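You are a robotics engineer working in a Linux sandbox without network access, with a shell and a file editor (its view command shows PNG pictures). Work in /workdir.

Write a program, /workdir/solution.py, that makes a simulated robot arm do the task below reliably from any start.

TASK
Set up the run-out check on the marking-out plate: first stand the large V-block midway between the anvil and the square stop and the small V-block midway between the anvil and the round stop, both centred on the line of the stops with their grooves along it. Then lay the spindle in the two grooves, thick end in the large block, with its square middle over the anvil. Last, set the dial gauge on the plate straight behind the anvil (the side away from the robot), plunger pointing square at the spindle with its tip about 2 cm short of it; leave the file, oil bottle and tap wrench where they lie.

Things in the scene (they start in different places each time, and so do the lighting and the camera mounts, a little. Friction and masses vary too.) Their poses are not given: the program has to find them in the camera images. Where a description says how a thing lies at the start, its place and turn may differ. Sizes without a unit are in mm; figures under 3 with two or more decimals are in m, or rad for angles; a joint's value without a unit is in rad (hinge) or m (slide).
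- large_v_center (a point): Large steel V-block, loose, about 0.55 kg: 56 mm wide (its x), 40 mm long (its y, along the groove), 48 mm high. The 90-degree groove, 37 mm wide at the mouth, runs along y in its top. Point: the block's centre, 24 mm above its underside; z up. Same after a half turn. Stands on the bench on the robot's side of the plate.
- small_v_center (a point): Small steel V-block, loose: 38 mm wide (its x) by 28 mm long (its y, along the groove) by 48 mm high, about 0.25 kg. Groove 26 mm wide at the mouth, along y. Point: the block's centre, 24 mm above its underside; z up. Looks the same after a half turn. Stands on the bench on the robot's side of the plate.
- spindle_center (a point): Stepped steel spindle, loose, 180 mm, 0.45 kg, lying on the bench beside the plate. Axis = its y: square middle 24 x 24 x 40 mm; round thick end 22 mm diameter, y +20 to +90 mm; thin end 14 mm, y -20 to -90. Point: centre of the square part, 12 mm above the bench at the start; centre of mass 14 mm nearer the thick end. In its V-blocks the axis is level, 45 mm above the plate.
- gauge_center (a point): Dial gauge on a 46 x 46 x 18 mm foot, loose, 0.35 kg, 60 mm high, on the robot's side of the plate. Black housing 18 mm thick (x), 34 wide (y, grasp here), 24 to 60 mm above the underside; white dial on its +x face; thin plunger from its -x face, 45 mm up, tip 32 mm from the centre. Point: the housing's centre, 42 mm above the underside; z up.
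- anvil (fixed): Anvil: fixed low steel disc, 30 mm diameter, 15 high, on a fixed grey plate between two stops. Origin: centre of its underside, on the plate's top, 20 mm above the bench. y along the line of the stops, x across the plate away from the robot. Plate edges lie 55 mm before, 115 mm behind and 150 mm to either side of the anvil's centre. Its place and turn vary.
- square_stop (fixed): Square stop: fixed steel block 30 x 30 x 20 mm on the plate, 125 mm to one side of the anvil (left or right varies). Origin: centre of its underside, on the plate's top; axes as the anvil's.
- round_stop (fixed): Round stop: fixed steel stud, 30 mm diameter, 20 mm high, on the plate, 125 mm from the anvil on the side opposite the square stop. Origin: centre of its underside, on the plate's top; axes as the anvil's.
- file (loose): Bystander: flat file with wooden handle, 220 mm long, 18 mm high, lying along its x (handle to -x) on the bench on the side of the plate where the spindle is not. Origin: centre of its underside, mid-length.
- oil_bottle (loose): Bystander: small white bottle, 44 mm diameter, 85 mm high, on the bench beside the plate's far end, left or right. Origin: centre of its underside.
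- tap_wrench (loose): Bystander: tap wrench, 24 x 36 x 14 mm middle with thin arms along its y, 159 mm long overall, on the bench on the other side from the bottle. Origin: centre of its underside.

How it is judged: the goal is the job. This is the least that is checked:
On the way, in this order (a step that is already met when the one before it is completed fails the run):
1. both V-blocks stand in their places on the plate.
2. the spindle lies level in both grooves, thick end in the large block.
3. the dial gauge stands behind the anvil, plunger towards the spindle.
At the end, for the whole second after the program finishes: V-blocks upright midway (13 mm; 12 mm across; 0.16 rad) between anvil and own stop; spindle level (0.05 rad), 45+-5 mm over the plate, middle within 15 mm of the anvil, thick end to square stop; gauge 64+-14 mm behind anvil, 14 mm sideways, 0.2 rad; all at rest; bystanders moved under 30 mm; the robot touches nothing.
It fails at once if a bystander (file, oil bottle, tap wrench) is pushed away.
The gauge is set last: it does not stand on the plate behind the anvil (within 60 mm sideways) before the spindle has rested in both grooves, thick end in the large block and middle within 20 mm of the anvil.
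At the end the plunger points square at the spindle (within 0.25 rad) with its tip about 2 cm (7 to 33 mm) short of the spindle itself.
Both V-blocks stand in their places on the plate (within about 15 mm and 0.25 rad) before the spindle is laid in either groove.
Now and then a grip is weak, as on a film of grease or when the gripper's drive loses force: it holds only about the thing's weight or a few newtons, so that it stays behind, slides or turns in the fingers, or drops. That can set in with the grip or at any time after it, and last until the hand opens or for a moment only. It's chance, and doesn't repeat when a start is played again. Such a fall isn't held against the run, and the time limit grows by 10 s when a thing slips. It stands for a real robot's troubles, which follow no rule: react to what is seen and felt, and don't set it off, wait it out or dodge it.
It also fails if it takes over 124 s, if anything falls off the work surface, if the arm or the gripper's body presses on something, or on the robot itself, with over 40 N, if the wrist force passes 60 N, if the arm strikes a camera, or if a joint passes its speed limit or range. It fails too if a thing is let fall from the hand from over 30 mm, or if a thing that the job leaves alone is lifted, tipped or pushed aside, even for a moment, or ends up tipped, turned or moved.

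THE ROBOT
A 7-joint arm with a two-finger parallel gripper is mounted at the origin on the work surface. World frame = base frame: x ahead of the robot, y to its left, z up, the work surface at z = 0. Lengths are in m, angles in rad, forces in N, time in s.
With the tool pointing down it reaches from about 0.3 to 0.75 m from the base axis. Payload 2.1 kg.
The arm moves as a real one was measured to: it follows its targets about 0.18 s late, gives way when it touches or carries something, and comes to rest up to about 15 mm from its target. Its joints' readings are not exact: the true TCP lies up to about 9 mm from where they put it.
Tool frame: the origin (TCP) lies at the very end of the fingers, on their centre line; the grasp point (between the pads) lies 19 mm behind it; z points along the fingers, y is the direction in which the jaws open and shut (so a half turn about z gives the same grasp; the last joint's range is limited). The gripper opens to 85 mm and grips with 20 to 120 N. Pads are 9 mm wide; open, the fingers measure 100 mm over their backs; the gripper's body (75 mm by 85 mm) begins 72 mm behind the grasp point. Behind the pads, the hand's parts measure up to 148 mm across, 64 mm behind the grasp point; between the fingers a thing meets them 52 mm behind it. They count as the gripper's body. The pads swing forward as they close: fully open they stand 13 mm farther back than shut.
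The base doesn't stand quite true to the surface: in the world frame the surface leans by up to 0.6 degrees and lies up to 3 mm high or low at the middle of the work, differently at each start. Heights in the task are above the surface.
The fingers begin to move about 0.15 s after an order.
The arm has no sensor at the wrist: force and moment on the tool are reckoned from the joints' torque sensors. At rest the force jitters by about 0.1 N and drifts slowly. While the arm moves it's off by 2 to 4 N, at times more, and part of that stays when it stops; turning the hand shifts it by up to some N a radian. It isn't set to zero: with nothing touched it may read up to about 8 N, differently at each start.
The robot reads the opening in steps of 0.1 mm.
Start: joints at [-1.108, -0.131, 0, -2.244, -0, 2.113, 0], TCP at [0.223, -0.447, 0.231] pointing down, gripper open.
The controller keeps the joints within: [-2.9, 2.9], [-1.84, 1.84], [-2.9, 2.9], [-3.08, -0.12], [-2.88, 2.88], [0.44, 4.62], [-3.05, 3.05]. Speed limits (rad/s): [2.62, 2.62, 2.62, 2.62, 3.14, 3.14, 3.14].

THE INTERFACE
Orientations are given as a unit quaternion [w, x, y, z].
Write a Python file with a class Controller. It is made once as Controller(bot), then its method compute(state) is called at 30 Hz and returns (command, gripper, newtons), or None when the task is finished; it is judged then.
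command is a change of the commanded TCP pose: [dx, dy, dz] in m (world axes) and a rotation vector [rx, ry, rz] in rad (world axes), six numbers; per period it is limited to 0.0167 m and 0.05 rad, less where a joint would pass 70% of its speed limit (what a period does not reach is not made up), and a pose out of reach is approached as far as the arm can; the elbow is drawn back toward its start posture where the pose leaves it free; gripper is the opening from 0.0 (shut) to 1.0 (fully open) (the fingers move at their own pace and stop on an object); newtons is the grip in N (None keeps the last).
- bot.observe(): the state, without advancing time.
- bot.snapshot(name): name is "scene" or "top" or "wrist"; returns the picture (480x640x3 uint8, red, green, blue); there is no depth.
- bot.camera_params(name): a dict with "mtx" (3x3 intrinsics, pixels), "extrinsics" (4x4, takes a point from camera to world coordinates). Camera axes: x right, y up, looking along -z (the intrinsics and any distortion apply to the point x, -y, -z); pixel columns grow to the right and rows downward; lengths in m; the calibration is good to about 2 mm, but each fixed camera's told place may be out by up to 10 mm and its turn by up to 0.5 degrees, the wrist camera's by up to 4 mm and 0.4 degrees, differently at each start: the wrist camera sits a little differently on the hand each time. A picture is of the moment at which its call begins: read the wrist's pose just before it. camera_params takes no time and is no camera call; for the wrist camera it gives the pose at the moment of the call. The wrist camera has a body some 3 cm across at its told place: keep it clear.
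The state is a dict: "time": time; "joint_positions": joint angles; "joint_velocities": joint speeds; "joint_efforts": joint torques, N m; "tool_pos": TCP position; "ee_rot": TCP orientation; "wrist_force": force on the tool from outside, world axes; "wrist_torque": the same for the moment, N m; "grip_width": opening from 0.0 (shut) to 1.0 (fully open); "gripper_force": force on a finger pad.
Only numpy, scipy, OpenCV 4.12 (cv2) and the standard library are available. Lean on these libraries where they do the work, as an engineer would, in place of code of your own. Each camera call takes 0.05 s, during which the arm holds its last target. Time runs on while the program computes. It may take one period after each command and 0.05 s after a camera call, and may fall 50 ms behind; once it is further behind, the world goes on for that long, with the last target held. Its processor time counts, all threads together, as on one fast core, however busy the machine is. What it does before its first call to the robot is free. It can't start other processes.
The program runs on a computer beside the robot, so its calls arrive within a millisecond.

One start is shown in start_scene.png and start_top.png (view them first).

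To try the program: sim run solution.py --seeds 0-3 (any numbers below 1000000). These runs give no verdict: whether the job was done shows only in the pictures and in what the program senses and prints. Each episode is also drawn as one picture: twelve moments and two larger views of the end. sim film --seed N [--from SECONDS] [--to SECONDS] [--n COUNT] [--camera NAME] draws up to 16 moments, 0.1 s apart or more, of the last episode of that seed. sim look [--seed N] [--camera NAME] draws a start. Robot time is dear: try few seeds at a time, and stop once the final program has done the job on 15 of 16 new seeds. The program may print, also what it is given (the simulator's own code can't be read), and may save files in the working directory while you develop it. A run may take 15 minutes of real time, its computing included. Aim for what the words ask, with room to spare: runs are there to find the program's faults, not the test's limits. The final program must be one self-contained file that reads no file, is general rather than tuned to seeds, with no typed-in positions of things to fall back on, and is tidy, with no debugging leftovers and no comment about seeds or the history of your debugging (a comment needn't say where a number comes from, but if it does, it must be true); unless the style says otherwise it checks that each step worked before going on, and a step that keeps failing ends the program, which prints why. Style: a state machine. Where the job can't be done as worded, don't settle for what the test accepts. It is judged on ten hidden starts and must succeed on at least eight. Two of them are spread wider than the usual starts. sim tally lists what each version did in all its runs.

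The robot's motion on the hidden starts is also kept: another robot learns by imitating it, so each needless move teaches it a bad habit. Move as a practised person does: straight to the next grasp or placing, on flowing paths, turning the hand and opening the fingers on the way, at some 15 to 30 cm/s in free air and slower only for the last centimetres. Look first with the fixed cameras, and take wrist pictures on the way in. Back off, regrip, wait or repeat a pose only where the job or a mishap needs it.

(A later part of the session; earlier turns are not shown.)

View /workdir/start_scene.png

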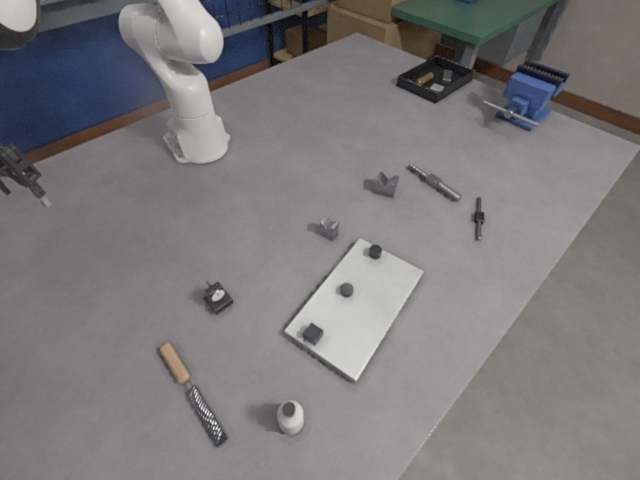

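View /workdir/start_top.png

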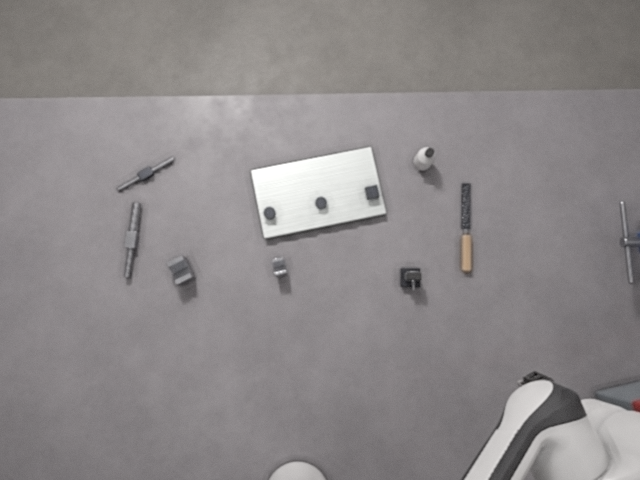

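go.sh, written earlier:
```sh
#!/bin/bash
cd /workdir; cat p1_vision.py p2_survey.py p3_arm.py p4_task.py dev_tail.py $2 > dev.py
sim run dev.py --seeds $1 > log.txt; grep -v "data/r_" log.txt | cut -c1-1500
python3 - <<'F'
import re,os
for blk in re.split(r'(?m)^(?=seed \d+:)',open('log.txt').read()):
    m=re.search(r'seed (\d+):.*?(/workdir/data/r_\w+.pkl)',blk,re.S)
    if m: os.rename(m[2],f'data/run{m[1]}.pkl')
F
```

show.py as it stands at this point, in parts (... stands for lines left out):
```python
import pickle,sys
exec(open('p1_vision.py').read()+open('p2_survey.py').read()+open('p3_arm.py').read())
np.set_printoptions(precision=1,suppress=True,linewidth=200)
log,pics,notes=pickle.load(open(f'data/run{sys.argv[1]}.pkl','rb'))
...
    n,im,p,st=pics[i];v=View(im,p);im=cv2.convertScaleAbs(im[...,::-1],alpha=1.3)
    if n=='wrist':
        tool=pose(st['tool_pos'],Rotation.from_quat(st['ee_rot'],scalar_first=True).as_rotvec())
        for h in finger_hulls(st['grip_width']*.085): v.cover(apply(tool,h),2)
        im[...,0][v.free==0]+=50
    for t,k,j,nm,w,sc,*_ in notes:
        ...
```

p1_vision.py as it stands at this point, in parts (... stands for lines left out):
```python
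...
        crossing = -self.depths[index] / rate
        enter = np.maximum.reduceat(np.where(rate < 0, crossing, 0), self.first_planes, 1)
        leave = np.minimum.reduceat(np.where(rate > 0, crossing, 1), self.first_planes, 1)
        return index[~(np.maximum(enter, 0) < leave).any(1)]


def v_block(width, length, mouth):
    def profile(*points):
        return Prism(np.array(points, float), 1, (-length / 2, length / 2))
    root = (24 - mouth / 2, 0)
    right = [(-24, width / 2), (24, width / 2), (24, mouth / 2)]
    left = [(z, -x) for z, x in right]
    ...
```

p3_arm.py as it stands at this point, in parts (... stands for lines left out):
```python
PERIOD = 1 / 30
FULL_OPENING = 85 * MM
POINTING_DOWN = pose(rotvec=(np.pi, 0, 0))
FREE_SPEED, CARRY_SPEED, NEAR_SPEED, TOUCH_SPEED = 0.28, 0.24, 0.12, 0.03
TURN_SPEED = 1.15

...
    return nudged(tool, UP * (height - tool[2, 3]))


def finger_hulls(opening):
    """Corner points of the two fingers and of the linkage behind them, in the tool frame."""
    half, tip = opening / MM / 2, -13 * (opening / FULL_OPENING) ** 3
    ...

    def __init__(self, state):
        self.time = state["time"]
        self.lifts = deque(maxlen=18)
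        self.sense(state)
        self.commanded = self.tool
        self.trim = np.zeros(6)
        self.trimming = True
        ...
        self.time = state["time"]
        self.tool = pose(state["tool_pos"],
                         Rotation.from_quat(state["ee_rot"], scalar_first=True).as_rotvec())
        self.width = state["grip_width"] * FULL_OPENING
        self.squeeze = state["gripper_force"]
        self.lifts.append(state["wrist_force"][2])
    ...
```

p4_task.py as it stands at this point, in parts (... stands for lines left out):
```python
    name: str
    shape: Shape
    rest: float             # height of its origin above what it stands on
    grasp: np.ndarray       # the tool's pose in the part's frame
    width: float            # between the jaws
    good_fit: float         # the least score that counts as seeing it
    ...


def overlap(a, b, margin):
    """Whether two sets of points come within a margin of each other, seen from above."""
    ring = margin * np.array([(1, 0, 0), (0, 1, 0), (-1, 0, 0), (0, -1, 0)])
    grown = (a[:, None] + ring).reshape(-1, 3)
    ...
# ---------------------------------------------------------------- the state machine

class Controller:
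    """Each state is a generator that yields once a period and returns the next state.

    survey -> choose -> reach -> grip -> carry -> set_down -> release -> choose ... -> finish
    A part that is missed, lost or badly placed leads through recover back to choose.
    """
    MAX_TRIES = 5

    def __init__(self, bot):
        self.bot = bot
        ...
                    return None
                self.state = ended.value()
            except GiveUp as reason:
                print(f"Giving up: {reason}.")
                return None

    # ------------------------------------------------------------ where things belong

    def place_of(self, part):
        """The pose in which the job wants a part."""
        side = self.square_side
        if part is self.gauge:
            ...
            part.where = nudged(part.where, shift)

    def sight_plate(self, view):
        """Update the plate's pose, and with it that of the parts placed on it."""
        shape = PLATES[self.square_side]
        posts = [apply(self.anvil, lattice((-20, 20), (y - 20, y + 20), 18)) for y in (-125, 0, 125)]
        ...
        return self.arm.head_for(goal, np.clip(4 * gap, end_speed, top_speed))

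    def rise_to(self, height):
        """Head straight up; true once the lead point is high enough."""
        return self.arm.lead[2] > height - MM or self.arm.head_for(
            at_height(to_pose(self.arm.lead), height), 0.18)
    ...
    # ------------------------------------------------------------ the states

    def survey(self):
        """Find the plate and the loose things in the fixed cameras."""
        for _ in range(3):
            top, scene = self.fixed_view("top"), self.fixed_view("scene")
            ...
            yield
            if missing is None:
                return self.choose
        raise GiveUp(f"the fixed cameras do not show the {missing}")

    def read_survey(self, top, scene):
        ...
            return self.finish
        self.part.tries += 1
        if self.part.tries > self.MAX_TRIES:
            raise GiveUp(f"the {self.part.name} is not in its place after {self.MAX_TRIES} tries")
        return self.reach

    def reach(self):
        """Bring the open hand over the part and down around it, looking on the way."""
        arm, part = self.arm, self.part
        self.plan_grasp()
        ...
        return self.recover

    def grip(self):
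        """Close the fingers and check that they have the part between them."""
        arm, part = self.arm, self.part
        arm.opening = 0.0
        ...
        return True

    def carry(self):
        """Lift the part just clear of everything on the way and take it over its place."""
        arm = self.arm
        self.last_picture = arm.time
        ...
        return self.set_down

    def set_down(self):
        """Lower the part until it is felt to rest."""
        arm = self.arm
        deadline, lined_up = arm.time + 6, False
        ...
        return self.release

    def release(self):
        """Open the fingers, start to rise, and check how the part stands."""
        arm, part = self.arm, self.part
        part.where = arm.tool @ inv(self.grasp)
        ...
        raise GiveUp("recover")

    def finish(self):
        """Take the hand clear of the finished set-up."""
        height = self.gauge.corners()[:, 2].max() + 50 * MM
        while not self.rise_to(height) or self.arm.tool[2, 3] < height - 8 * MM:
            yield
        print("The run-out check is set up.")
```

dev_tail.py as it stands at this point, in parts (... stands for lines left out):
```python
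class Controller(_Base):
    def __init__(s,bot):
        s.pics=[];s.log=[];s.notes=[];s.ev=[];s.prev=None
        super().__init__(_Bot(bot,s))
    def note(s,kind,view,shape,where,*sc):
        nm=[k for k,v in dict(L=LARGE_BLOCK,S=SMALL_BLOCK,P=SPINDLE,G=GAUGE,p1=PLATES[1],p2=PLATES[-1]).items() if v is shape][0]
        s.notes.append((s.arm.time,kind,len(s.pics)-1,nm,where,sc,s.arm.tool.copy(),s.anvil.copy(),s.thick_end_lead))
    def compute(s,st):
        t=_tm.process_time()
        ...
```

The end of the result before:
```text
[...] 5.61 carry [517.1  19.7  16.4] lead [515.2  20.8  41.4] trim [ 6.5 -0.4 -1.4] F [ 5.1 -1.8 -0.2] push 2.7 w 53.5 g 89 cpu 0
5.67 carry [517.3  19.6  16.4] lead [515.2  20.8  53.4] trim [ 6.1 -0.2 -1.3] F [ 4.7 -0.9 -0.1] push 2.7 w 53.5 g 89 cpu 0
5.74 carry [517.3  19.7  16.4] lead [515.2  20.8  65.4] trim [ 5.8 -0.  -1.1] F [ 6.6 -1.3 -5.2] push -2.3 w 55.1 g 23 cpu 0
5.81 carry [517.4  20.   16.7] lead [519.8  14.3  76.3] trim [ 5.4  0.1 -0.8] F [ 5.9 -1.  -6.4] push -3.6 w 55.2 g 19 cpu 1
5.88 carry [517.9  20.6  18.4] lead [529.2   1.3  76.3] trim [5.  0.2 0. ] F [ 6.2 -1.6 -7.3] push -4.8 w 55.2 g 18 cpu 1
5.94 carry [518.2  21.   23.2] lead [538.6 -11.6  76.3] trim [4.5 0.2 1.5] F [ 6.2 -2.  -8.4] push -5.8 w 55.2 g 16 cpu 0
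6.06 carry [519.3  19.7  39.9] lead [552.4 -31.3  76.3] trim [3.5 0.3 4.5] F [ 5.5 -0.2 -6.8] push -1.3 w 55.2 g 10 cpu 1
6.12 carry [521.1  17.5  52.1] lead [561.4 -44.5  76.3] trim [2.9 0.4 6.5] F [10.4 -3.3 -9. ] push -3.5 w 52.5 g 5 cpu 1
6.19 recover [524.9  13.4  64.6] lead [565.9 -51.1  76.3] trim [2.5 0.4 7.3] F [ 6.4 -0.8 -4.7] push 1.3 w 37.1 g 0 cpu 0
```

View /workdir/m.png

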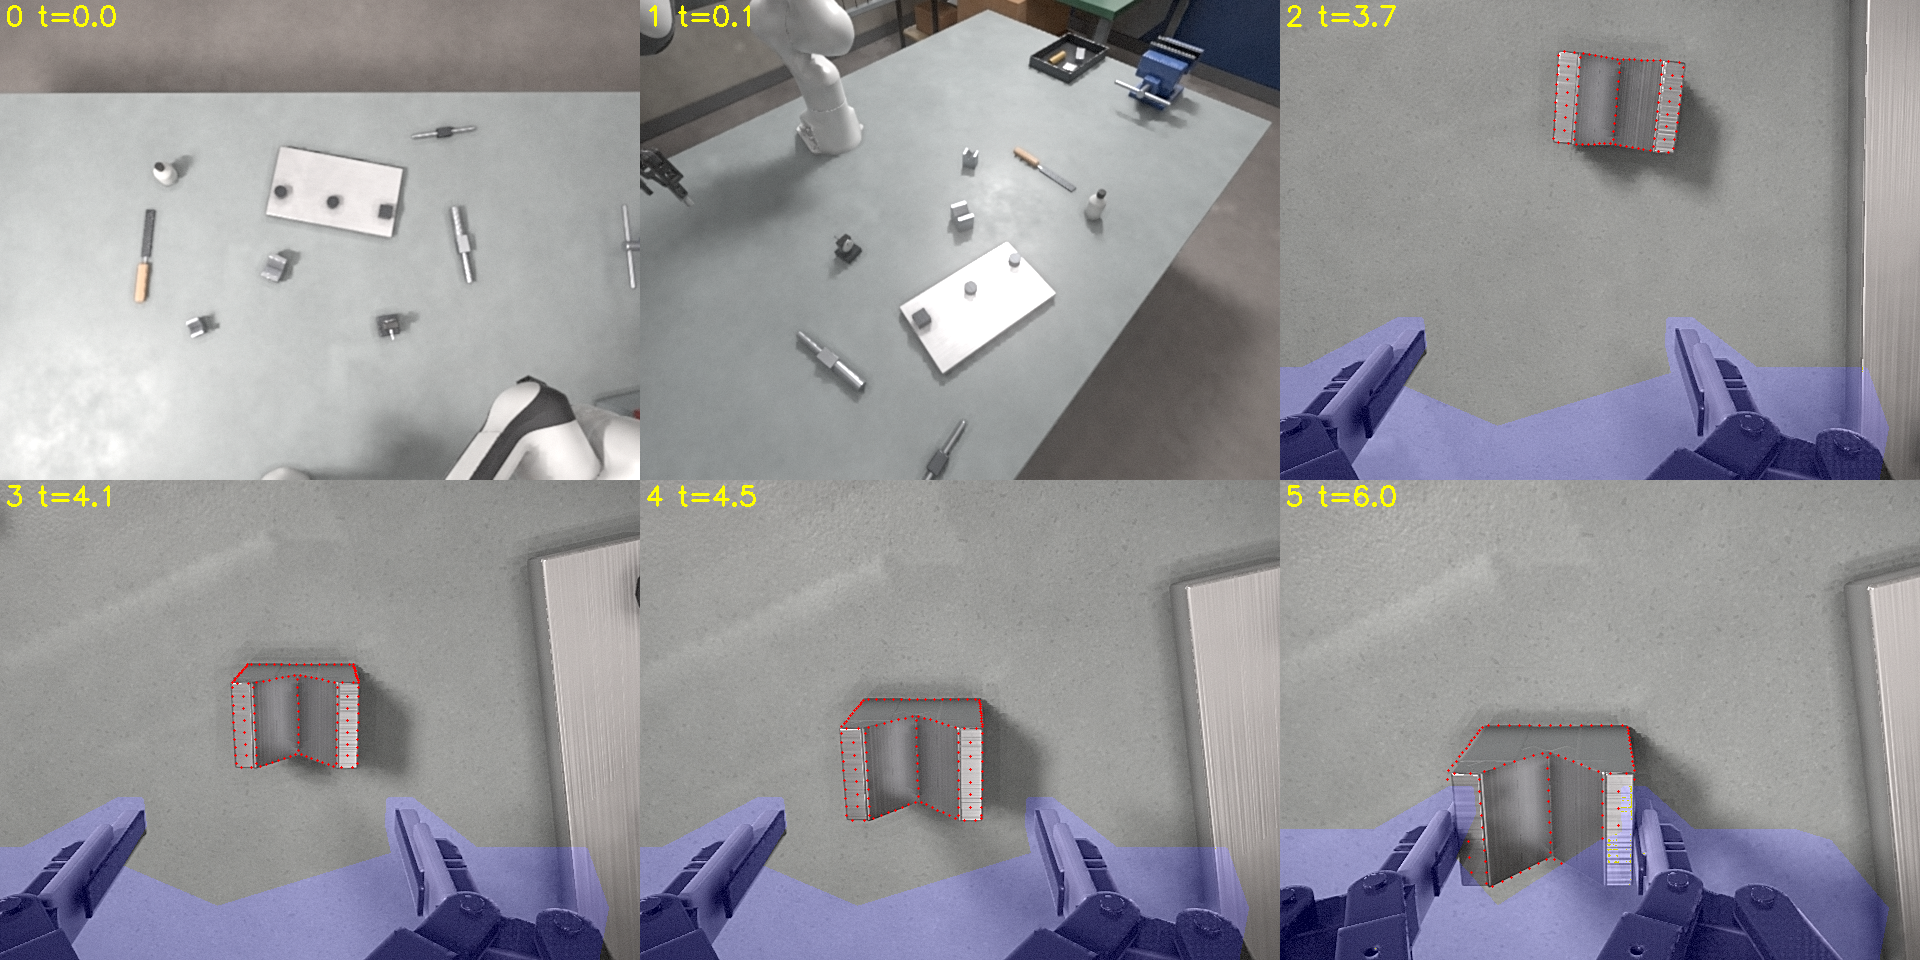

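```bash
cd /workdir; python3 - <<'E'
s=open('p1_vision.py').read()
s=s.replace('''        return index[~(np.maximum(enter, 0) < leave).any(1)]
''','''        return index[~(np.maximum(enter, 0) < leave).any(1)]

    def gap(self, points):
        """Roughly how far the nearest of some points (shape's frame) lies outside the solids."""
        outside = points @ self.planes[:, :3].T + self.planes[:, 3]
        return np.maximum.reduceat(outside, self.first_planes, 1).min()
''')
open('p1_vision.py','w').write(s)

s=open('p2_survey.py').read()
s+='''

def hunt(view, shape, guesses):
    """The best pose, leaning ones included, for a thing that has fallen near one of the guesses."""
    loose = (8 * MM, 8 * MM, 6 * MM, 0.08, 0.08, 0.08)
    leans = [sign * axis for sign in (0.25, -0.25) for axis in np.eye(3)[:2]]

    def polished(fits):
        return [view.refine(shape, where, loose) for _, where in fits]

    def leading(fits, count):
        return sorted(fits, key=lambda fit: -fit[0])[:count]

    fits = polished(view.search(shape, guesses, 30 * MM, 3 * MM, stride=2)[:24])
    for count in (8, 4, 2):
        fits = leading(fits, count)
        for _, where in list(fits):
            variants = [nudged(where @ pose(rotvec=lean), lift * UP)
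                        for lean in leans for lift in (-6 * MM, 6 * MM)]
            fits += polished(view.search(shape, variants, 12 * MM, 2 * MM)[:3])
    return best(fits)
'''
open('p2_survey.py','w').write(s)

s=open('p3_arm.py').read()
a=s.index('def finger_hulls'); b=s.index('class Arm')
s=s[:a]+'''def hand_outline(opening):
    """Corner points, in the tool frame, of the two fingers and of the links behind them."""
    half, tip = opening / MM / 2, -13 * (opening / FULL_OPENING) ** 3
    fingers, links = [], []
    for side in (1, -1):
        fingers.append(np.vstack([lattice((-5, 5), side * (half + np.array([0, 8])), tip),
                                  lattice((-7, 7), side * (half + np.array([0, 18])), tip - 40)]))
        links.append(np.vstack([lattice((-11, 19), side * (half + np.array([6, 36])), tip - 42),
                                lattice((-14, 19), side * np.array([12, 70]), -85)]))
    return fingers, links


def hand_points(opening):
    """Points all over the fingers, the gripper's body and the camera, in the tool frame."""
    fingers, links = hand_outline(opening)
    between = [hull[:4] + (hull[4:] - hull[:4]) * share
               for hull in fingers + links for share in np.linspace(0, 1, 5)]
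    return np.vstack([*between, lattice((-38, 0, 38), range(-42, 43, 21), range(-170, -89, 20)),
                      lattice((-98, -81, -64), (-37, -20, -3), (-189, -172, -155))])


'''+s[b:]
open('p3_arm.py','w').write(s)
s=open('show.py').read().replace("finger_hulls(st['grip_width']*.085)","sum(hand_outline(st['grip_width']*.085),[])")
open('show.py','w').write(s)
E
cat > p4_task.py <<'E'


# ---------------------------------------------------------------- parts and plans

GRIP_FORCE = 80.0
HALF_TURN = pose(rotvec=np.pi * UP)
X_AXIS, Y_AXIS = np.eye(3)[:2]


@dataclass
class Hold:
    """A way to grip a part, in the part's frame."""
    centre: tuple           # mm
    jaws: np.ndarray        # the direction in which the jaws close
    width: float
    depth: float            # how far the fingertips reach past the centre

    def grasp(self, approach=-UP):
        tool = pose(np.array(self.centre) * MM + self.depth * approach)
        tool[:3, :3] = np.c_[np.cross(self.jaws, approach), self.jaws, approach]
        return tool


@dataclass(eq=False)
class Part:
    name: str
    shape: Shape
    rest: float             # height of its origin above what it stands on
    holds: list             # the preferred one first
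    lying: list             # turns that lay it on its other sides
    good_fit: float         # the least score that counts as seeing it
    reversible: bool = False
    where: np.ndarray = None
    home: np.ndarray = None
    seen_closely: bool = False
    disturbed: bool = False
    placed: bool = False
    tries: int = 0

    def corners(self, where=None):
        return apply(self.where if where is None else where, self.shape.corners)

    def resting(self, where, floor):
        """The pose lowered or raised until the part touches a floor."""
        return nudged(where, UP * (floor - self.corners(where)[:, 2].min()))

    def lean(self):
        return np.arccos(min(self.where[2, 2], 1))


def block_part(name, shape, width, length):
    holds = [Hold((0, 0, 0), X_AXIS, width, 10 * MM), Hold((0, 0, 0), X_AXIS, width, 0),
             Hold((0, 0, -5), Y_AXIS, length, 9 * MM)]
    lying = [np.pi / 2 * X_AXIS, np.pi / 2 * Y_AXIS, np.pi * X_AXIS]
    return Part(name, shape, 24 * MM, holds, lying, 0.45, reversible=True)


def make_parts():
    """The four parts, in the order in which they are set up."""
    spindle_holds = [Hold((0, 13, 0), X_AXIS, 24 * MM, 6 * MM),
                     Hold((0, -2, 0), X_AXIS, 24 * MM, 6 * MM)]
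    gauge_holds = [Hold((0, 0, -4), Y_AXIS, 34 * MM, 10 * MM), Hold((0, 0, -33), X_AXIS, 46 * MM, 3 * MM)]
    gauge_lying = [angle * axis for angle in (1.7, -1.7) for axis in (X_AXIS, Y_AXIS)]
    return [block_part("large V-block", LARGE_BLOCK, 56 * MM, 40 * MM),
            block_part("small V-block", SMALL_BLOCK, 38 * MM, 28 * MM),
            Part("spindle", SPINDLE, 12 * MM, spindle_holds, [], 0.5),
            Part("dial gauge", GAUGE, 42 * MM, gauge_holds, gauge_lying, 0.45)]


@dataclass
class Plan:
    """How one part is taken and where it is put."""
    grasp: np.ndarray       # the tool's pose in the part's frame
    width: float
    opening: float
    spin: np.ndarray        # which way round it goes into its place, or else
    spot: np.ndarray        # the pose in which it is put on the bench for now
    penalty: float


def overlap(a, b, margin):
    """Whether two sets of points come within a margin of each other, seen from above."""
    def footprint(points):
        return cv2.convexHull((points[:, :2] / MM).astype(np.float32))
    grown = (a[:, None] + margin * np.array([X_AXIS, Y_AXIS, -X_AXIS, -Y_AXIS])).reshape(-1, 3)
    return cv2.intersectConvexConvex(footprint(grown), footprint(b))[0] > 0


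def strain(tool):
    """Zero for a tool pose that the arm takes with ease, growing fast beyond that."""
    twist = to_vector(tool)[5] - np.arctan2(tool[1, 3], tool[0, 3])
    wrist = norm(tool[:2, 3] - 0.27 * tool[:2, 2])
    return 100 * max(abs(twist) - 2.7, 0) + 200 * max(wrist - 0.75, 0.3 - wrist, 0)


def levelled(where):
    """The pose turned so that its most nearly vertical axis is exactly vertical."""
    axis = where[:3, abs(where[2, :3]).argmax()]
    turn, _ = Rotation.align_vectors([UP], [axis * np.sign(axis[2])])
    return nudged(where, rotvec=turn.as_rotvec())


def ways_to_move(part, may_place):
    """Yields the plans for a part: to its place, or to a free spot, standing it up if it lies."""
    eighths = np.arange(8) * np.pi / 4
    spins = [np.eye(4), HALF_TURN] if part.reversible else [np.eye(4)]
    floor = part.corners(part.home)[:, 2].min()
    for rank, hold in enumerate(part.holds):
        if part.lean() < 0.65:
            grasp, spots = hold.grasp(), turned(part.home, eighths)
            ends = [(spin, None) for spin in spins if may_place]
        else:
            up = part.where[2, :3]
            if abs(up @ hold.jaws) > 0.5:
                continue
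            # The hand leans one way to take the part and the other way to stand it up.
            angle = np.arctan2(hold.jaws @ np.cross(UP, up), up[2])
            turn = angle if abs(angle) < 2.1 else np.copysign(np.pi / 2, angle)
            grasp = hold.grasp(pose(rotvec=(angle - turn / 2) * hold.jaws)[:3, :3] @ -UP)
            spot = levelled(part.where @ pose(rotvec=turn * hold.jaws))
            spot[:2, 3] = part.home[:2, 3]
            spots, ends = turned(part.resting(spot, floor), eighths), []
        ends += [(None, spot) for spot in spots]
        for flip, room, (spin, spot) in itertools.product((np.eye(4), HALF_TURN), (30, 16), ends):
            penalty = 4 * rank + (30 - room) / 7 + 15 * (spot is not None)
            yield Plan(grasp @ flip, hold.width, min(hold.width + room * MM, FULL_OPENING),
                       spin, spot, penalty)


class GiveUp(Exception):
    """A step has kept failing."""


# ---------------------------------------------------------------- what is where

class Bench:
    """The poses of the plate and the loose things, kept up to date from pictures."""

    def __init__(self):
        self.parts = make_parts()
        self.large, self.small, self.spindle, self.gauge = self.parts
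        self.anvil = self.square_side = self.bottle = None
        self.aligned = False            # the fixed cameras' error has been measured
        self.plate_seen_closely = False
        self.thick_end_lead = 0.0

    def place_of(self, part):
        """The pose in which the job wants a part."""
        if part is self.gauge:
            return self.anvil @ pose((64 * MM, 0, part.rest))
        if part is self.spindle:
            thick, thin = (apply(inv(self.anvil), block.where[:3, 3])
                           for block in (self.large, self.small))
            return self.anvil @ pose(((thick[0] + thin[0]) / 2, 0, 45 * MM),
                                     UP * np.arctan2(thin[0] - thick[0], thick[1] - thin[1]))
        side = self.square_side if part is self.large else -self.square_side
        return self.anvil @ pose((0, side * 62.5 * MM, part.rest))

    def in_place(self, part):
        offset = inv(self.place_of(part)) @ part.where
        turn = wrap(yaw_of(offset), np.pi if part.reversible else 2 * np.pi)
        level = abs(offset[2, 1]) < 0.06 if part is self.spindle else part.lean() < 0.12
        supported = part is not self.spindle or (self.large.placed and self.small.placed)
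        return supported and level and abs(offset[:3, 3]).max() < 8 * MM and abs(turn) < 0.1

    def floors_near(self, point, margin):
        """The heights of the surfaces, plate and bench, that lie within a margin of a point."""
        x, y, _ = apply(inv(self.anvil), point) / MM
        outside = max(-55 - x, x - 115, abs(y) - 150) * MM
        top = self.anvil[2, 3]
        return [top] * bool(outside < margin) + [top - PLATE_TOP] * bool(outside >= -margin)

    def obstacles(self, moving):
        """The shape and pose of everything but the part that is being moved."""
        return [(PLATES[self.square_side], self.anvil), (BOTTLE, self.bottle),
                *((part.shape, part.where) for part in self.parts if part is not moving)]

    def clear_height(self, moving, start, goal, load):
        """The tool height at which a load (points in the tool frame) clears all on the way."""
        a, b = to_vector(start), to_vector(goal)
        tools = [to_pose(a + (b - a) * share) for share in np.linspace(0, 1, 5)]
        steps = [apply(tool, load) for tool in tools]
        swept = [np.vstack(pair) for pair in zip(steps, steps[1:])]
        things = [apply(where, shape.corners) for shape, where in self.obstacles(moving)]
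        top = max([self.anvil[2, 3]] + [thing[:, 2].max() for thing in things
                                        if any(overlap(thing, piece, 22 * MM) for piece in swept)])
        hang = max(tool[2, 3] - points[:, 2].min() for tool, points in zip(tools, steps))
        return top + hang + 20 * MM

    def crowding(self, part, where, plan):
        """Zero if the open hand has room around a part in some pose, growing as it has less."""
        hand = apply(where @ plan.grasp, hand_points(plan.opening))
        gaps = [shape.gap(apply(inv(other), hand)) for shape, other in self.obstacles(part)]
        gaps.append(hand[:, 2].min() - part.corners(where)[:, 2].min() + 3 * MM)
        return 1.5 * max(5 * MM - min(gaps), 0) / MM

    def read_survey(self, top, scene):
        """Take all poses from the fixed cameras; returns the name of anything not found."""
        self.anvil, self.square_side = find_plate(top, scene)
        if self.anvil is None:
            return "plate"
        top.cover(apply(self.anvil, PLATES[self.square_side].corners), 2)
        spots = busy_spots(top, 30 * MM, 20)[:, :2]
        score, where = best(candidates(top, scene, SPINDLE, [
            rod_guesses(top, np.r_[spot, self.spindle.rest]) for spot in spots]))
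        if score < self.spindle.good_fit:
            return self.spindle.name
        self.spindle.where = where
        for view in (top, scene):
            _, near = view.search(SPINDLE, [self.spindle.where], 8 * MM, MM)[0]
            if self.weigh_thick_end(view, near)[:3, 1] @ self.spindle.where[:3, 1] < 0:
                self.spindle.where = self.spindle.where @ HALF_TURN
        top.cover(self.spindle.corners(), 1)

        spots = busy_spots(top, 30 * MM, 20)[:, :2]
        standing = [self.large, self.small, self.gauge]
        choices = []
        for part in standing:
            angles = np.arange(0, np.pi if part.reversible else 2 * np.pi, 0.225)
            guesses = [turned(pose((*spot, part.rest)), angles) for spot in spots]
            choices.append(candidates(top, scene, part.shape, guesses))
        for part, (score, where) in zip(standing, best_apart(choices)):
            if score < 0.3:
                return part.name
            part.where = where
            top.cover(part.corners(), 1)
        _, self.bottle = best(candidates(top, scene, BOTTLE, [[pose((*spot, 0))] for spot in spots]))
        return None

    def weigh_thick_end(self, view, where):
        """A spindle pose, turned the way round that all pictures so far speak for."""
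        if where[:3, 1] @ self.spindle.where[:3, 1] < 0:
            where = where @ HALF_TURN
        self.thick_end_lead += (thick_end_vote(view, where) + view.score(SPINDLE, where)
                                - view.score(SPINDLE, where @ HALF_TURN))
        if self.thick_end_lead < 0:
            self.thick_end_lead, where = -self.thick_end_lead, where @ HALF_TURN
        return where

    def sight_part(self, view, part):
        """Update the pose of a part that is about where it was last seen; true if it is seen."""
        if part.seen_closely:
            fits = view.search(part.shape, [part.where], 9 * MM, 1.5 * MM)
        else:
            quarters = {self.spindle: (0, 2), self.gauge: (0, 1, 2, 3)}.get(part, (0, 1))
            slack = np.arange(-2, 3) * (0.04 if part is self.spindle else 0.12)
            angles = [quarter * np.pi / 2 + angle for quarter in quarters for angle in slack]
            fits = view.search(part.shape, turned(part.where, angles), 27 * MM, 3 * MM, stride=2)
        tilt = 0.03 if part.disturbed else 0
        score, where = best(view.refine(part.shape, guess, (8 * MM, 8 * MM, 4 * MM, tilt, tilt, 0.1))
                            for _, guess in fits[:3])
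        self.note("part", view, part.shape, where, score)
        if score < part.good_fit:
            return False
        if part is self.spindle:
            where = self.weigh_thick_end(view, where)
        if not self.aligned:
            self.shift_all((where - part.where)[:3, 3])
        if not part.seen_closely:
            part.home = where
        part.where, part.seen_closely = where, True
        return True

    def shift_all(self, shift):
        """Carry the fixed cameras' error, measured on one part, over to everything."""
        self.anvil, self.bottle = nudged(self.anvil, shift), nudged(self.bottle, shift)
        for part in self.parts:
            part.where = nudged(part.where, shift)
        self.aligned = True

    def sight_plate(self, view):
        """Update the plate's pose, and with it that of the parts placed on it."""
        shape = PLATES[self.square_side]
        posts = [apply(self.anvil, lattice((-18, 18), (y - 18, y + 18), 18)) for y in (-125, 0, 125)]
        if not any(view.in_sight(post).all() for post in posts):
            return
        if self.plate_seen_closely:
            _, where = view.search(shape, [self.anvil], 7.5 * MM, 1.5 * MM)[0]
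        else:
            _, where = view.search(shape, turned(self.anvil, (-0.02, 0, 0.02)), 20 * MM, 2.5 * MM)[0]
        score, where = view.refine(shape, where, (5 * MM, 5 * MM, 3 * MM, 0, 0, 0.02))
        self.note("plate", view, shape, where, score)
        if score > 0.4:
            for part in self.parts:
                if part.placed:
                    part.where = where @ inv(self.anvil) @ part.where
            self.anvil, self.plate_seen_closely = where, True

    def find_fallen(self, view, part, reach, sure):
        """Look for a part within reach of where it was last, in any pose; true if it is found."""
        ticks = np.arange(-reach, reach + MM, 60 * MM)
        spots = [part.where[:3, 3] + (x, y, 0) for x in ticks for y in ticks]
        angles = np.arange(0, 2 * np.pi, 0.1 if part is self.spindle else 0.225)
        fits = []
        for turns in ([np.zeros(3)], part.lying):
            guesses = []
            for spot in filter(view.in_sight, spots):
                floors = self.floors_near(spot, 40 * MM)
                if part is self.spindle and self.anvil[2, 3] in floors:
                    floors += [self.anvil[2, 3] + 15 * MM, self.anvil[2, 3] + 33 * MM]
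                for turn, floor in itertools.product(turns, floors):
                    guesses += turned(part.resting(pose(spot, turn), floor), angles)
            if guesses:
                fits.append(hunt(view, part.shape, guesses))
                self.note("hunt", view, part.shape, fits[-1][1], fits[-1][0])
                if fits[-1][0] > 1.6 * part.good_fit:
                    break
        if not fits or best(fits)[0] < sure * part.good_fit:
            return False
        where = best(fits)[1]
        if part is self.spindle:
            self.thick_end_lead = min(self.thick_end_lead, 0.1)
            where = self.weigh_thick_end(view, where)
        part.where, part.seen_closely, part.disturbed = where, True, True
        if part.home is None:
            part.home = part.resting(levelled(where), self.anvil[2, 3] - PLATE_TOP)
        return True

    def note(self, *args):
        pass


# ---------------------------------------------------------------- the state machine

class Controller:
    """Each state is a generator that yields once a period and returns the next state.

        survey -> choose -> reach -> grip -> carry -> set_down -> release -> choose ... finish

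    A grip that gives way as the part is lifted leads through put_back to a new grip;
    a part that is missed or lost leads through recover back to choose.
    """
    MAX_TRIES = 7

    def __init__(self, bot):
        self.bot = bot
        self.bench = Bench()
        self.arm = None
        self.part = None            # the part being moved
        self.may_place = True       # false if it is only being moved out of the way
        self.plan = None
        self.taken_at = None        # the tool's pose when the fingers closed
        self.taken_with = None      # and the grasp they had then
        self.last_picture = -np.inf
        self.state = self.survey()

    def compute(self, state):
        if self.arm is None:
            self.arm = Arm(state)
        self.arm.sense(state)
        while True:
            try:
                next(self.state)
                return self.arm.command(), self.arm.opening / FULL_OPENING, GRIP_FORCE
            except StopIteration as ended:
                if ended.value is None:
                    return None
                self.state = ended.value()
            except GiveUp as reason:
                print(f"Giving up: {reason}.")
                return None

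    # ------------------------------------------------------------ planning

    def destination(self, plan):
        return plan.spot if plan.spin is None else self.bench.place_of(self.part) @ plan.spin

    def take_pose(self):
        return self.part.where @ self.plan.grasp

    def put_pose(self):
        return self.destination(self.plan) @ self.plan.grasp

    def make_plan(self):
        """Choose the plan that has room for the hand and turns it least."""
        part, cheapest = self.part, np.inf
        for plan in sorted(ways_to_move(part, self.may_place), key=lambda plan: plan.penalty):
            if plan.penalty >= cheapest:
                break
            ends = part.where, self.destination(plan)
            take, put = (end @ plan.grasp for end in ends)
            yaws = [self.arm.lead[5], to_vector(take)[5], to_vector(put)[5]]
            cost = plan.penalty + abs(np.diff(yaws)).sum() + strain(take) + strain(put)
            if cost < cheapest:
                cost += sum(self.bench.crowding(part, end, plan) for end in ends)
            if cost < cheapest:
                cheapest, self.plan = cost, plan
        if cheapest == np.inf:
            raise GiveUp(f"the {part.name} lies so that it cannot be gripped")

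    # ------------------------------------------------------------ looking

    def fixed_view(self, name):
        return View(self.bot.snapshot(name), self.bot.camera_params(name))

    def wrist_view(self, with_fingers=False, least_share=0.5):
        """A wrist picture with the hand left out; brings the arm's readings up to date."""
        self.arm.sense(self.bot.observe())
        params = self.bot.camera_params("wrist")
        view = View(self.bot.snapshot("wrist"), params, 1.2, 11, least_share)
        fingers, links = hand_outline(self.arm.width)
        for hull in links if with_fingers else fingers + links:
            view.cover(apply(self.arm.tool, hull), 2)
        self.last_picture = self.arm.time
        return view

    def picture_due(self, interval):
        return self.arm.time - self.last_picture > interval

    def in_wrist_frame(self, point):
        """Whether the wrist camera has a point well inside its picture, clear of the fingers."""
        params = self.bot.camera_params("wrist")
        local = apply(inv(params["extrinsics"]), point) * (1, -1, -1)
        column, row = (params["mtx"] @ local)[:2] / local[2]
        return 100 < column < 540 and 80 < row < (370 if 190 < column < 350 else 290)

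    def watch_load(self):
        """Every so often, see how the part sits in the fingers and where the plate is."""
        if not self.picture_due(0.45):
            return
        view = self.wrist_view(with_fingers=True)
        part, tool, held = self.part, self.arm.tool, inv(self.plan.grasp)
        axes = tool[:3, :3].T
        _, near = view.search(part.shape, [tool @ held], 4 * MM, MM, axes[:2])[0]
        steady = view.refine(part.shape, near, (2 * MM, 2 * MM, 2 * MM, 0, 0, 0), axes)
        swings = [nudged(tool, 10 * MM * axes[2], angle * axes[1]) @ held
                  for angle in np.arange(-4, 5) * 0.14]
        _, moved = view.search(part.shape, swings, 21 * MM, 3 * MM, axes[[0, 2]], stride=2)[0]
        slipped = view.refine(part.shape, moved, (5 * MM, 2 * MM, 5 * MM, 0, 0.1, 0), axes)
        score, where = slipped if slipped[0] > steady[0] + 0.12 else steady
        self.bench.note("load", view, part.shape, where, score, steady[0], slipped[0])
        if score > part.good_fit:
            self.plan.grasp = inv(where) @ tool
        part.where = tool @ inv(self.plan.grasp)
        for hull in hand_outline(self.arm.width)[0]:
            view.cover(apply(tool, hull), 2)
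        for other in self.bench.parts:
            if other is part or other.placed:
                view.cover(other.corners(), 3)
        self.bench.sight_plate(view)

    def load_lost(self):
        if self.arm.width > self.plan.width - 6 * MM:
            return False
        self.part.where = self.arm.tool @ inv(self.plan.grasp)
        return True

    def grip_giving_way(self):
        slip = difference(self.plan.grasp, self.taken_with)
        return self.arm.squeeze < 0.5 * GRIP_FORCE or norm(slip[:3]) > 9 * MM or norm(slip[3:]) > 0.2

    # ------------------------------------------------------------ moving

    def ease_towards(self, goal, top_speed, end_speed):
        """Head for a pose, slowing down as it comes near; true once the lead point is there."""
        gap = norm(goal[:3, 3] - self.arm.lead[:3])
        return self.arm.head_for(goal, np.clip(4 * gap, end_speed, top_speed))

    def rise_to(self, height):
        """Head straight up; true once the lead point is high enough."""
        return self.arm.lead[2] > height - MM or self.arm.head_for(
            at_height(to_pose(self.arm.lead), height), LIFT_SPEED)

    def lined_up(self, goal, sideways, turn):
        gap = difference(goal, self.arm.tool)
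        return norm(gap[:2]) < sideways and norm(gap[3:]) < turn

    def for_at_most(self, seconds):
        """Counts periods until a time is up."""
        end = self.arm.time + seconds
        return itertools.takewhile(lambda _: self.arm.time < end, itertools.count())

    def let_go(self):
        arm = self.arm
        arm.opening, arm.trimming = max(self.plan.opening - 6 * MM, self.plan.width + 14 * MM), False
        for _ in self.for_at_most(1):
            if arm.width > self.plan.width + 2 * MM:
                break
            yield
        arm.trimming = True

    # ------------------------------------------------------------ the states

    def survey(self):
        """Find the plate and the loose things in the fixed cameras."""
        for _ in range(3):
            missing = self.bench.read_survey(self.fixed_view("top"), self.fixed_view("scene"))
            yield
            if missing is None:
                return self.choose
        raise GiveUp(f"the fixed cameras do not show the {missing}")

    def choose(self):
        """Take up the first part that is not in its place, or one that has fallen in its way."""
        yield from ()
        bench = self.bench
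        waiting = [part for part in bench.parts if not part.placed]
        if not waiting:
            return self.finish
        wanted = waiting[0]
        needed = wanted.corners(), wanted.corners(bench.place_of(wanted))
        in_the_way = [part for part in waiting[1:] if part.disturbed
                      and any(overlap(part.corners(), room, 5 * MM) for room in needed)]
        self.part, self.may_place = (in_the_way[-1], False) if in_the_way else (wanted, True)
        self.part.tries += 1
        if self.part.tries > self.MAX_TRIES:
            raise GiveUp(f"the {self.part.name} is not in its place after {self.MAX_TRIES} tries")
        if not self.part.seen_closely:
            self.part.home = self.part.where
        self.make_plan()
        return self.reach

    def reach(self):
        """Bring the open hand over the part and down around it, looking on the way."""
        arm, part = self.arm, self.part
        sighted = part.seen_closely
        top = part.corners()[:, 2].max()
        fingers = np.vstack(hand_outline(self.plan.width)[0])
        height = max(self.bench.clear_height(part, arm.tool, self.take_pose(), fingers) + 5 * MM,
                     top + 25 * MM if sighted else max(top + 45 * MM, 90 * MM))
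        descending = sighted and self.lined_up(self.take_pose(), 12 * MM, 0.2)
        while not descending and not self.rise_to(height):
            yield
        for _ in self.for_at_most(9):
            if descending or arm.tool[2, 3] > height - 20 * MM:
                arm.opening = self.plan.opening
            entry = part.corners()[:, 2].max() + 4 * MM
            if (self.picture_due(0.35) and arm.tool[2, 3] > entry and self.lined_up(part.where, 0.1, 9)
                    and self.in_wrist_frame(part.where[:3, 3])):
                before = part.where
                if self.bench.sight_part(self.wrist_view(), part):
                    if not sighted or norm(difference(part.where, before)[3:]) > 0.3:
                        self.make_plan()
                    sighted = True
            goal = self.take_pose()
            if not descending:
                descending = self.ease_towards(at_height(goal, height), FREE_SPEED, NEAR_SPEED)
            elif sighted and arm.width > self.plan.width + 8 * MM and (
                    arm.lead[2] < entry - MM or self.lined_up(goal, 7 * MM, 0.1)):
                self.ease_towards(goal, NEAR_SPEED, 0.05)
                if arm.tool[2, 3] - goal[2, 3] < 4 * MM and self.lined_up(goal, 3 * MM, 0.05):
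                    return self.grip
            else:
                self.ease_towards(at_height(goal, entry if sighted else height), NEAR_SPEED, 0.05)
            if arm.tool[2, 3] < entry + 10 * MM and arm.push_from_below() > 9:
                arm.halt()
                if arm.tool[2, 3] - goal[2, 3] < 7 * MM:
                    return self.grip
                break
            yield
        return self.recover

    def grip(self):
        """Close the fingers and check that they have the part between them."""
        arm, before = self.arm, np.inf
        arm.opening = 0.0
        for _ in self.for_at_most(0.9):
            if arm.squeeze > 0.6 * GRIP_FORCE and before - arm.width < 0.3 * MM:
                break
            arm.trimming, before = arm.squeeze < 1, arm.width
            yield
        arm.trimming = True
        if not -6 * MM < arm.width - self.plan.width < 3 * MM:
            return self.recover
        # Closing centres and squares the part; along the pads it stays where it was.
        offset = difference(inv(self.part.where) @ arm.tool, self.plan.grasp)[:3]
        jaws = self.plan.grasp[:3, 1]
        self.plan.grasp = nudged(self.plan.grasp, offset - jaws * (offset @ jaws))
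        self.taken_at, self.taken_with = arm.tool, self.plan.grasp
        return self.carry

    def carry(self):
        """Lift the part just clear of everything on the way and take it over its place."""
        arm, part = self.arm, self.part
        self.last_picture = arm.time
        lifted = part.shape.corners
        height = self.bench.clear_height(part, arm.tool, self.put_pose(), apply(inv(self.plan.grasp), lifted))
        height = max(height, arm.tool[2, 3] + 40 * MM)
        risen = False
        while True:
            if self.load_lost():
                return self.recover
            self.watch_load()
            if self.grip_giving_way() and self.lined_up(self.taken_at, 8 * MM, 0.1):
                return self.put_back
            sag = max(0, (inv(self.plan.grasp) - inv(self.taken_with))[2, 3])
            if not risen:
                risen = self.rise_to(height)
            elif self.ease_towards(at_height(self.put_pose(), height + sag), CARRY_SPEED, 0.1):
                return self.set_down
            yield

    def put_back(self):
        """The grip is giving way: lower the part to where it was, and open to grip it anew."""
        arm = self.arm
        arm.halt()
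        for _ in self.for_at_most(3):
            lifted = arm.tool[2, 3] - self.taken_at[2, 3]
            if self.load_lost():
                return self.recover
            if (lifted < 3 * MM and arm.speed < 0.02) or arm.push_from_below() > 9:
                break
            self.ease_towards(self.taken_at, NEAR_SPEED, 0.04)
            yield
        arm.halt()
        yield from self.let_go()
        self.part.where = self.taken_at @ inv(self.taken_with)
        if self.bench.sight_part(self.wrist_view(with_fingers=True), self.part):
            return self.choose
        return self.recover

    def set_down(self):
        """Lower the part until it is felt to rest."""
        arm, lined_up = self.arm, False
        for _ in self.for_at_most(6):
            if self.load_lost():
                return self.recover
            goal = self.put_pose()
            above = arm.tool[2, 3] - goal[2, 3]
            if above < -10 * MM or arm.push_from_below() > (4 if above < 7 * MM else 9):
                break
            if above > 12 * MM:
                self.watch_load()
            lined_up = lined_up or self.lined_up(goal, 6 * MM, 0.06)
            if lined_up:
                gap = arm.lead[2] - goal[2, 3]
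                arm.head_for(nudged(goal, -14 * MM * UP), np.clip(4 * gap, TOUCH_SPEED, NEAR_SPEED))
            else:
                self.ease_towards(nudged(goal, 28 * MM * UP), NEAR_SPEED, 0.05)
            yield
        arm.halt()
        return self.release

    def release(self):
        """Open the fingers, start to rise, and check how the part stands."""
        arm, part = self.arm, self.part
        part.where = arm.tool @ inv(self.plan.grasp)
        yield from self.let_go()
        height = part.corners()[:, 2].max() + 25 * MM
        while not self.rise_to(height):
            yield
        part.disturbed = True
        if not self.bench.sight_part(self.wrist_view(with_fingers=True), part):
            return self.recover
        part.placed = self.may_place and self.bench.in_place(part)
        return self.choose

    def recover(self):
        """Open the hand, back off, and find the part and anything it may have knocked."""
        arm, bench, part = self.arm, self.bench, self.part
        arm.halt()
        if arm.squeeze > 1 and arm.width > 5 * MM:
            arm.opening = min(arm.width + 16 * MM, FULL_OPENING)
            for _ in self.for_at_most(0.3):
                yield
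        for height, reach, sure in ((0.14, 0.06, 1.3), (0.24, 0.18, 1.0)):
            while not self.rise_to(height):
                yield
            arm.opening = FULL_OPENING
            over = to_pose(np.r_[part.where[:2, 3], height, 0, 0, arm.lead[5]])
            for _ in self.for_at_most(4):
                if self.ease_towards(over, FREE_SPEED, NEAR_SPEED) and arm.speed < 0.03 and (
                        arm.tool[2, 3] > height - 10 * MM):
                    break
                yield
            view = self.wrist_view(least_share=0.75)
            lost = [part]
            for other in bench.parts:
                if other is not part and view.in_sight(other.corners()).mean() > 0.8:
                    if bench.sight_part(view, other):
                        view.cover(other.corners(), 0)
                    elif other.placed:
                        lost.append(other)
            found = [bench.find_fallen(view, one, reach, sure) for one in lost]
            yield
            if found[0]:
                for one in bench.parts:
                    one.placed = (one.placed or one is part) and bench.in_place(one)
                return self.choose
        raise GiveUp(f"the {part.name} is nowhere to be seen")

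    def finish(self):
        """Take the hand clear of the finished set-up."""
        height = self.bench.gauge.corners()[:, 2].max() + 50 * MM
        for _ in self.for_at_most(3):
            if self.rise_to(height) and self.arm.tool[2, 3] > height - 8 * MM:
                break
            yield
        print("The run-out check is set up.")
E
python3 - <<'E'
s=open('p3_arm.py').read()
s=s.replace("FREE_SPEED, CARRY_SPEED, NEAR_SPEED, TOUCH_SPEED = 0.28, 0.24, 0.12, 0.03","FREE_SPEED, CARRY_SPEED, LIFT_SPEED, NEAR_SPEED, TOUCH_SPEED = 0.28, 0.24, 0.18, 0.12, 0.03")
s=s.replace('''        self.width = state''','''        self.places.append((self.time, *state["tool_pos"]))
        travel = np.subtract(self.places[-1], self.places[0])
        self.speed = norm(travel[1:]) / max(travel[0], PERIOD)
        self.width = state''').replace("        self.lifts = deque(maxlen=18)\n","        self.lifts = deque(maxlen=18)\n        self.places = deque(maxlen=4)\n")
open('p3_arm.py','w').write(s)
s=open('dev_tail.py').read()
s=s.replace("super().__init__(_Bot(bot,s))","super().__init__(_Bot(bot,s)); s.bench.note=s.note").replace("s.anvil","s.bench.anvil").replace("s.thick_end","s.bench.thick_end").replace("s.parts","s.bench.parts")
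open('dev_tail.py','w').write(s)
E
./go.sh 0-1; python3 show.py 0 npv
```

```text
seed 0: ran (35.93 s, 1.65 s of it while the program computed)
  peaks (forces smoothed over 0.04 s; joint_speed as a share of its limit): {'wrist_N': 12.6, 'joint_speed': 0.5}
  printed:
    The run-out check is set up.
    survey@0.0 reach@1.7 grip@5.2 carry@5.6 set_down@7.2 release@8.4 reach@9.0 grip@12.4 carry@12.8 set_down@15.1 release@16.4 reach@16.9 grip@20.8 carry@21.2 set_down@23.6 release@25.5 reach@26.0 grip@29.2 carry@29.6 set_down@32.0 release@33.6 finish@34.1
    large V-block True 1 [  5.2 -61.8  25. ] -3.116; small V-block True 1 [ 5.6 64.7 26.5] 0.004; spindle True 1 [ 6.3  2.2 44.7] 3.129; dial gauge True 1 [65.9 -1.1 36.1] 0.017; 
seed 1: ran (45.41 s, 1.61 s of it while the program computed)
  peaks (forces smoothed over 0.04 s; joint_speed as a share of its limit): {'wrist_N': 18.45, 'joint_speed': 0.51}
  printed:
    The run-out check is set up.
    survey@0.0 reach@1.7 grip@4.3 carry@4.7 set_down@7.5 release@9.1 reach@9.7 grip@10.9 carry@11.3 set_down@11.7 release@12.6 reach@13.1 grip@14.0 carry@14.5 set_down@14.7 release@15.9 reach@16.4 grip@19.3 carry@19.7 set_down@21.8 release@23.4 reach@23.9 grip@26.9 carry@27.3 put_back@28.3 reach@30.0 grip@30.7 carry@31.2 set_down@33.7 release@35.5 reach@35.9 grip@39.3 carry@39.7 set_down@41.4 release@43.1 finish@43.6
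    large V-block True 3 [-0.6 63.  30.4] 0.001; small V-block True 1 [  3.2 -60.1  31.2] -0.008; spindle True 2 [ 3.4 -6.6 50.2] 0.031; dial gauge True 1 [66.  -0.7 37.6] -0.01; 
seed 0 drawn, picture: /workdir/pics/film_36_0.png
seed 1 drawn, picture: /workdir/pics/film_36_1.png
2 run
3.80 part 2 L 0.89 [514.4  20.7  26.8] yaw 2.759 up 0.00 tool [466.6 -43.3 116.3] 
4.15 part 3 L 0.88 [515.1  20.   27.2] yaw 2.752 up 0.00 tool [503.   10.3  97.1] 
4.53 part 4 L 0.81 [515.2  20.8  28.3] yaw 2.746 up 0.00 tool [515.2  19.5  70.3] 
6.05 load 5 L 0.71 0.71 0.67 [ -1.6  -1.4 -12.5] yaw 2.727 up 0.00 tool [516.8  21.2  24.5] 
6.50 load 6 L 0.73 0.73 0.74 [ -1.9  -1.5 -13.1] yaw 2.777 up 0.02 tool [539.1 -16.7  87.6] 
6.95 load 7 L 0.74 0.74 0.75 [ -1.9  -1.6 -13.1] yaw 2.864 up 0.01 tool [ 598.7 -104.2   75.4] 
6.95 plate 7 p2 0.45 [ 672.  -116.1   24.7] yaw -0.173 up 0.00 tool [ 598.7 -104.2   75.4] 
7.40 load 8 L 0.73 0.73 0.73 [ -2.   -1.6 -13.1] yaw 2.939 up 0.00 tool [ 647.9 -167.    77.1] 
7.40 plate 8 p2 0.59 [ 670.2 -116.3   26.2] yaw -0.175 up 0.00 tool [ 647.9 -167.    77.1] 
7.88 load 9 L 0.69 0.69 0.68 [ -1.9  -1.5 -12.9] yaw 2.971 up 0.02 tool [ 658.6 -178.3   61.6] 
7.88 plate 9 p2 0.59 [ 670.  -116.3   26.2] yaw -0.176 up 0.00 tool [ 658.6 -178.3   61.6] 
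8.97 part 10 L 0.82 [ 664.4 -178.    51.2] yaw 2.991 up 0.03 tool [ 665.9 -181.1   44.3] 
10.68 part 11 S 0.86 [383.7 197.4  29.7] yaw 0.412 up 0.00 tool [434.2 123.6  99.4] 
11.03 part 12 S 0.77 [385.2 198.9  31.7] yaw 0.410 up 0.00 tool [395.4 172.4 101.3] 
11.42 part 13 S 0.75 [385.3 198.1  27. ] yaw 0.404 up 0.00 tool [380.7 195.   92.6] 
11.80 part 14 S 0.66 [385.3 197.   25.1] yaw 0.417 up 0.00 tool [381. 196.  57.] 
13.28 load 15 S 0.64 0.64 0.62 [ -3.2  -1.1 -12.8] yaw 0.412 up 0.01 tool [387.  197.   22.5] 
13.77 load 16 S 0.72 0.72 0.73 [ -3.6  -1.4 -14.1] yaw 0.338 up 0.02 tool [419.7 166.7  90.6] 
14.25 load 17 S 0.78 0.78 0.79 [ -4.2  -1.7 -15.6] yaw 0.169 up 0.00 tool [504.1  91.6  81.7] 
14.73 load 18 S 0.82 0.82 0.82 [ -4.5  -1.9 -16.2] yaw 0.004 up 0.00 tool [589.2  18.3  83.3] 
14.73 plate 18 p2 0.53 [ 675.1 -114.7   25.3] yaw -0.186 up 0.00 tool [589.2  18.3  83.3] 
15.22 load 19 S 0.82 0.82 0.82 [ -4.6  -1.9 -16.2] yaw -0.125 up 0.00 tool [662.7 -42.7  79.6] 
15.22 plate 19 p2 0.77 [ 672.5 -116.    27.1] yaw -0.183 up 0.00 tool [662.7 -42.7  79.6] 
15.67 load 20 S 0.77 0.77 0.76 [ -4.6  -1.9 -16.4] yaw -0.179 up 0.01 tool [684.1 -57.2  68.1] 
15.67 plate 20 p2 0.66 [ 671.8 -116.2   27. ] yaw -0.184 up 0.00 tool [684.1 -57.2  68.1] 
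16.88 part 21 S 0.85 [689.1 -53.6  53.5] yaw -0.180 up 0.01 tool [688.3 -56.4  39.4] 
18.50 part 22 P 0.96 [ 573.4 -422.7   16.7] yaw -1.393 up 0.00 tool [ 597.9 -328.6  105.7] 0.54
18.85 part 23 P 1.29 [ 571.7 -420.    16.6] yaw -1.397 up 0.00 tool [ 587.7 -386.5  103.4] 0.80
19.23 part 24 P 1.22 [ 570.9 -418.8   15.3] yaw -1.403 up 0.00 tool [ 585.1 -417.3   87.9] 1.29
19.58 part 25 P 1.08 [ 571.7 -417.4   14.3] yaw -1.404 up 0.00 tool [ 588.  -417.2   46.6] 1.43
21.67 load 26 P 0.86 0.86 0.93 [-13.4  -2.   -7.6] yaw -1.407 up 0.00 tool [ 585.8 -416.1   17. ] 1.46
22.12 load 27 P 1.03 1.03 0.92 [-13.   -1.   -6.8] yaw -1.447 up 0.00 tool [ 585.6 -410.9  101.8] 1.46
22.60 load 28 P 1.04 1.04 1.04 [-12.9  -0.9  -6.2] yaw -1.892 up 0.01 tool [ 609.7 -336.2   95.9] 1.46
22.60 plate 28 p2 0.56 [ 666.9 -113.7   23.8] yaw -0.172 up 0.00 tool [ 609.7 -336.2   95.9] 
23.08 load 29 P 0.85 0.85 0.82 [-12.3  -0.9  -5.3] yaw -2.446 up 0.00 tool [ 629.9 -261.4  104.4] 1.46
23.08 plate 29 p2 0.78 [ 669.1 -116.    24.6] yaw -0.177 up 0.00 tool [ 629.9 -261.4  104.4] 
23.57 load 30 P 0.89 0.89 0.92 [-12.9  -0.8  -6.1] yaw -2.980 up 0.00 tool [ 653.8 -179.6  103.3] 1.46
24.05 load 31 P 0.97 0.97 0.93 [-12.8  -0.9  -6.4] yaw 2.975 up 0.00 tool [ 665.1 -132.5  103.6] 1.46
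24.53 load 32 P 0.93 0.93 0.86 [-13.2  -1.6  -7.2] yaw 2.947 up 0.00 tool [ 666.3 -130.5   89.3] 1.46
25.02 load 33 P 0.86 0.86 0.86 [-13.2  -1.3  -7.4] yaw 2.948 up 0.00 tool [ 668.5 -128.5   76.3] 1.46
25.97 part 34 P 0.97 [ 675.7 -115.    69.3] yaw 2.951 up 0.02 tool [ 677.  -128.    66.3] 1.46
27.48 part 35 G 0.62 [ 382.9 -243.1   41.7] yaw 0.086 up 0.00 tool [ 474.9 -202.7  107.8] 
27.83 part 36 G 0.69 [ 387.4 -239.9   40.7] yaw 0.114 up 0.00 tool [ 422.8 -222.3  107.4] 
28.22 part 37 G 0.82 [ 388.3 -236.9   41.6] yaw 0.126 up 0.00 tool [ 384.  -240.   103.6] 
28.57 part 38 G 0.83 [ 387.3 -235.5   43.4] yaw 0.138 up 0.00 tool [ 380.5 -239.4   74.2] 
30.12 load 39 G 0.84 0.84 0.73 [  0.9  -1.5 -12. ] yaw 0.143 up 0.01 tool [ 387.2 -236.5   36.3] 
30.60 load 40 G 0.86 0.86 0.89 [  1.4  -1.3 -11.3] yaw 0.147 up 0.01 tool [ 395.7 -235.7  128.6] 
31.08 load 41 G 0.91 0.91 0.81 [  1.6  -1.2 -11. ] yaw 0.059 up 0.01 tool [ 482.7 -200.9  135.6] 
31.57 load 42 G 0.84 0.84 0.81 [  1.7  -1.2 -10.4] yaw -0.054 up 0.02 tool [ 593.6 -168.6  133. ] 
32.05 load 43 G 0.79 0.79 0.71 [  1.7  -1.2 -10.5] yaw -0.143 up 0.01 tool [ 692.9 -137.8  131.8] 
32.05 plate 43 p2 0.76 [ 672.1 -118.2   26.7] yaw -0.180 up 0.00 tool [ 692.9 -137.8  131.8] 
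32.50 load 44 G 0.79 0.79 0.76 [  1.8  -1.1 -10. ] yaw -0.180 up 0.01 tool [ 732.2 -130.   117.5] 
32.50 plate 44 p2 0.69 [ 672.  -118.1   27.5] yaw -0.184 up 0.00 tool [ 732.2 -130.   117.5] 
32.95 load 45 G 0.78 0.78 0.75 [ 1.9 -1.1 -9.9] yaw -0.183 up 0.00 tool [ 737.9 -132.7   78.2] 
34.07 part 46 G 0.79 [ 736.6 -131.3   63.6] yaw -0.167 up 0.01 tool [ 736.2 -133.6   58. ]
```

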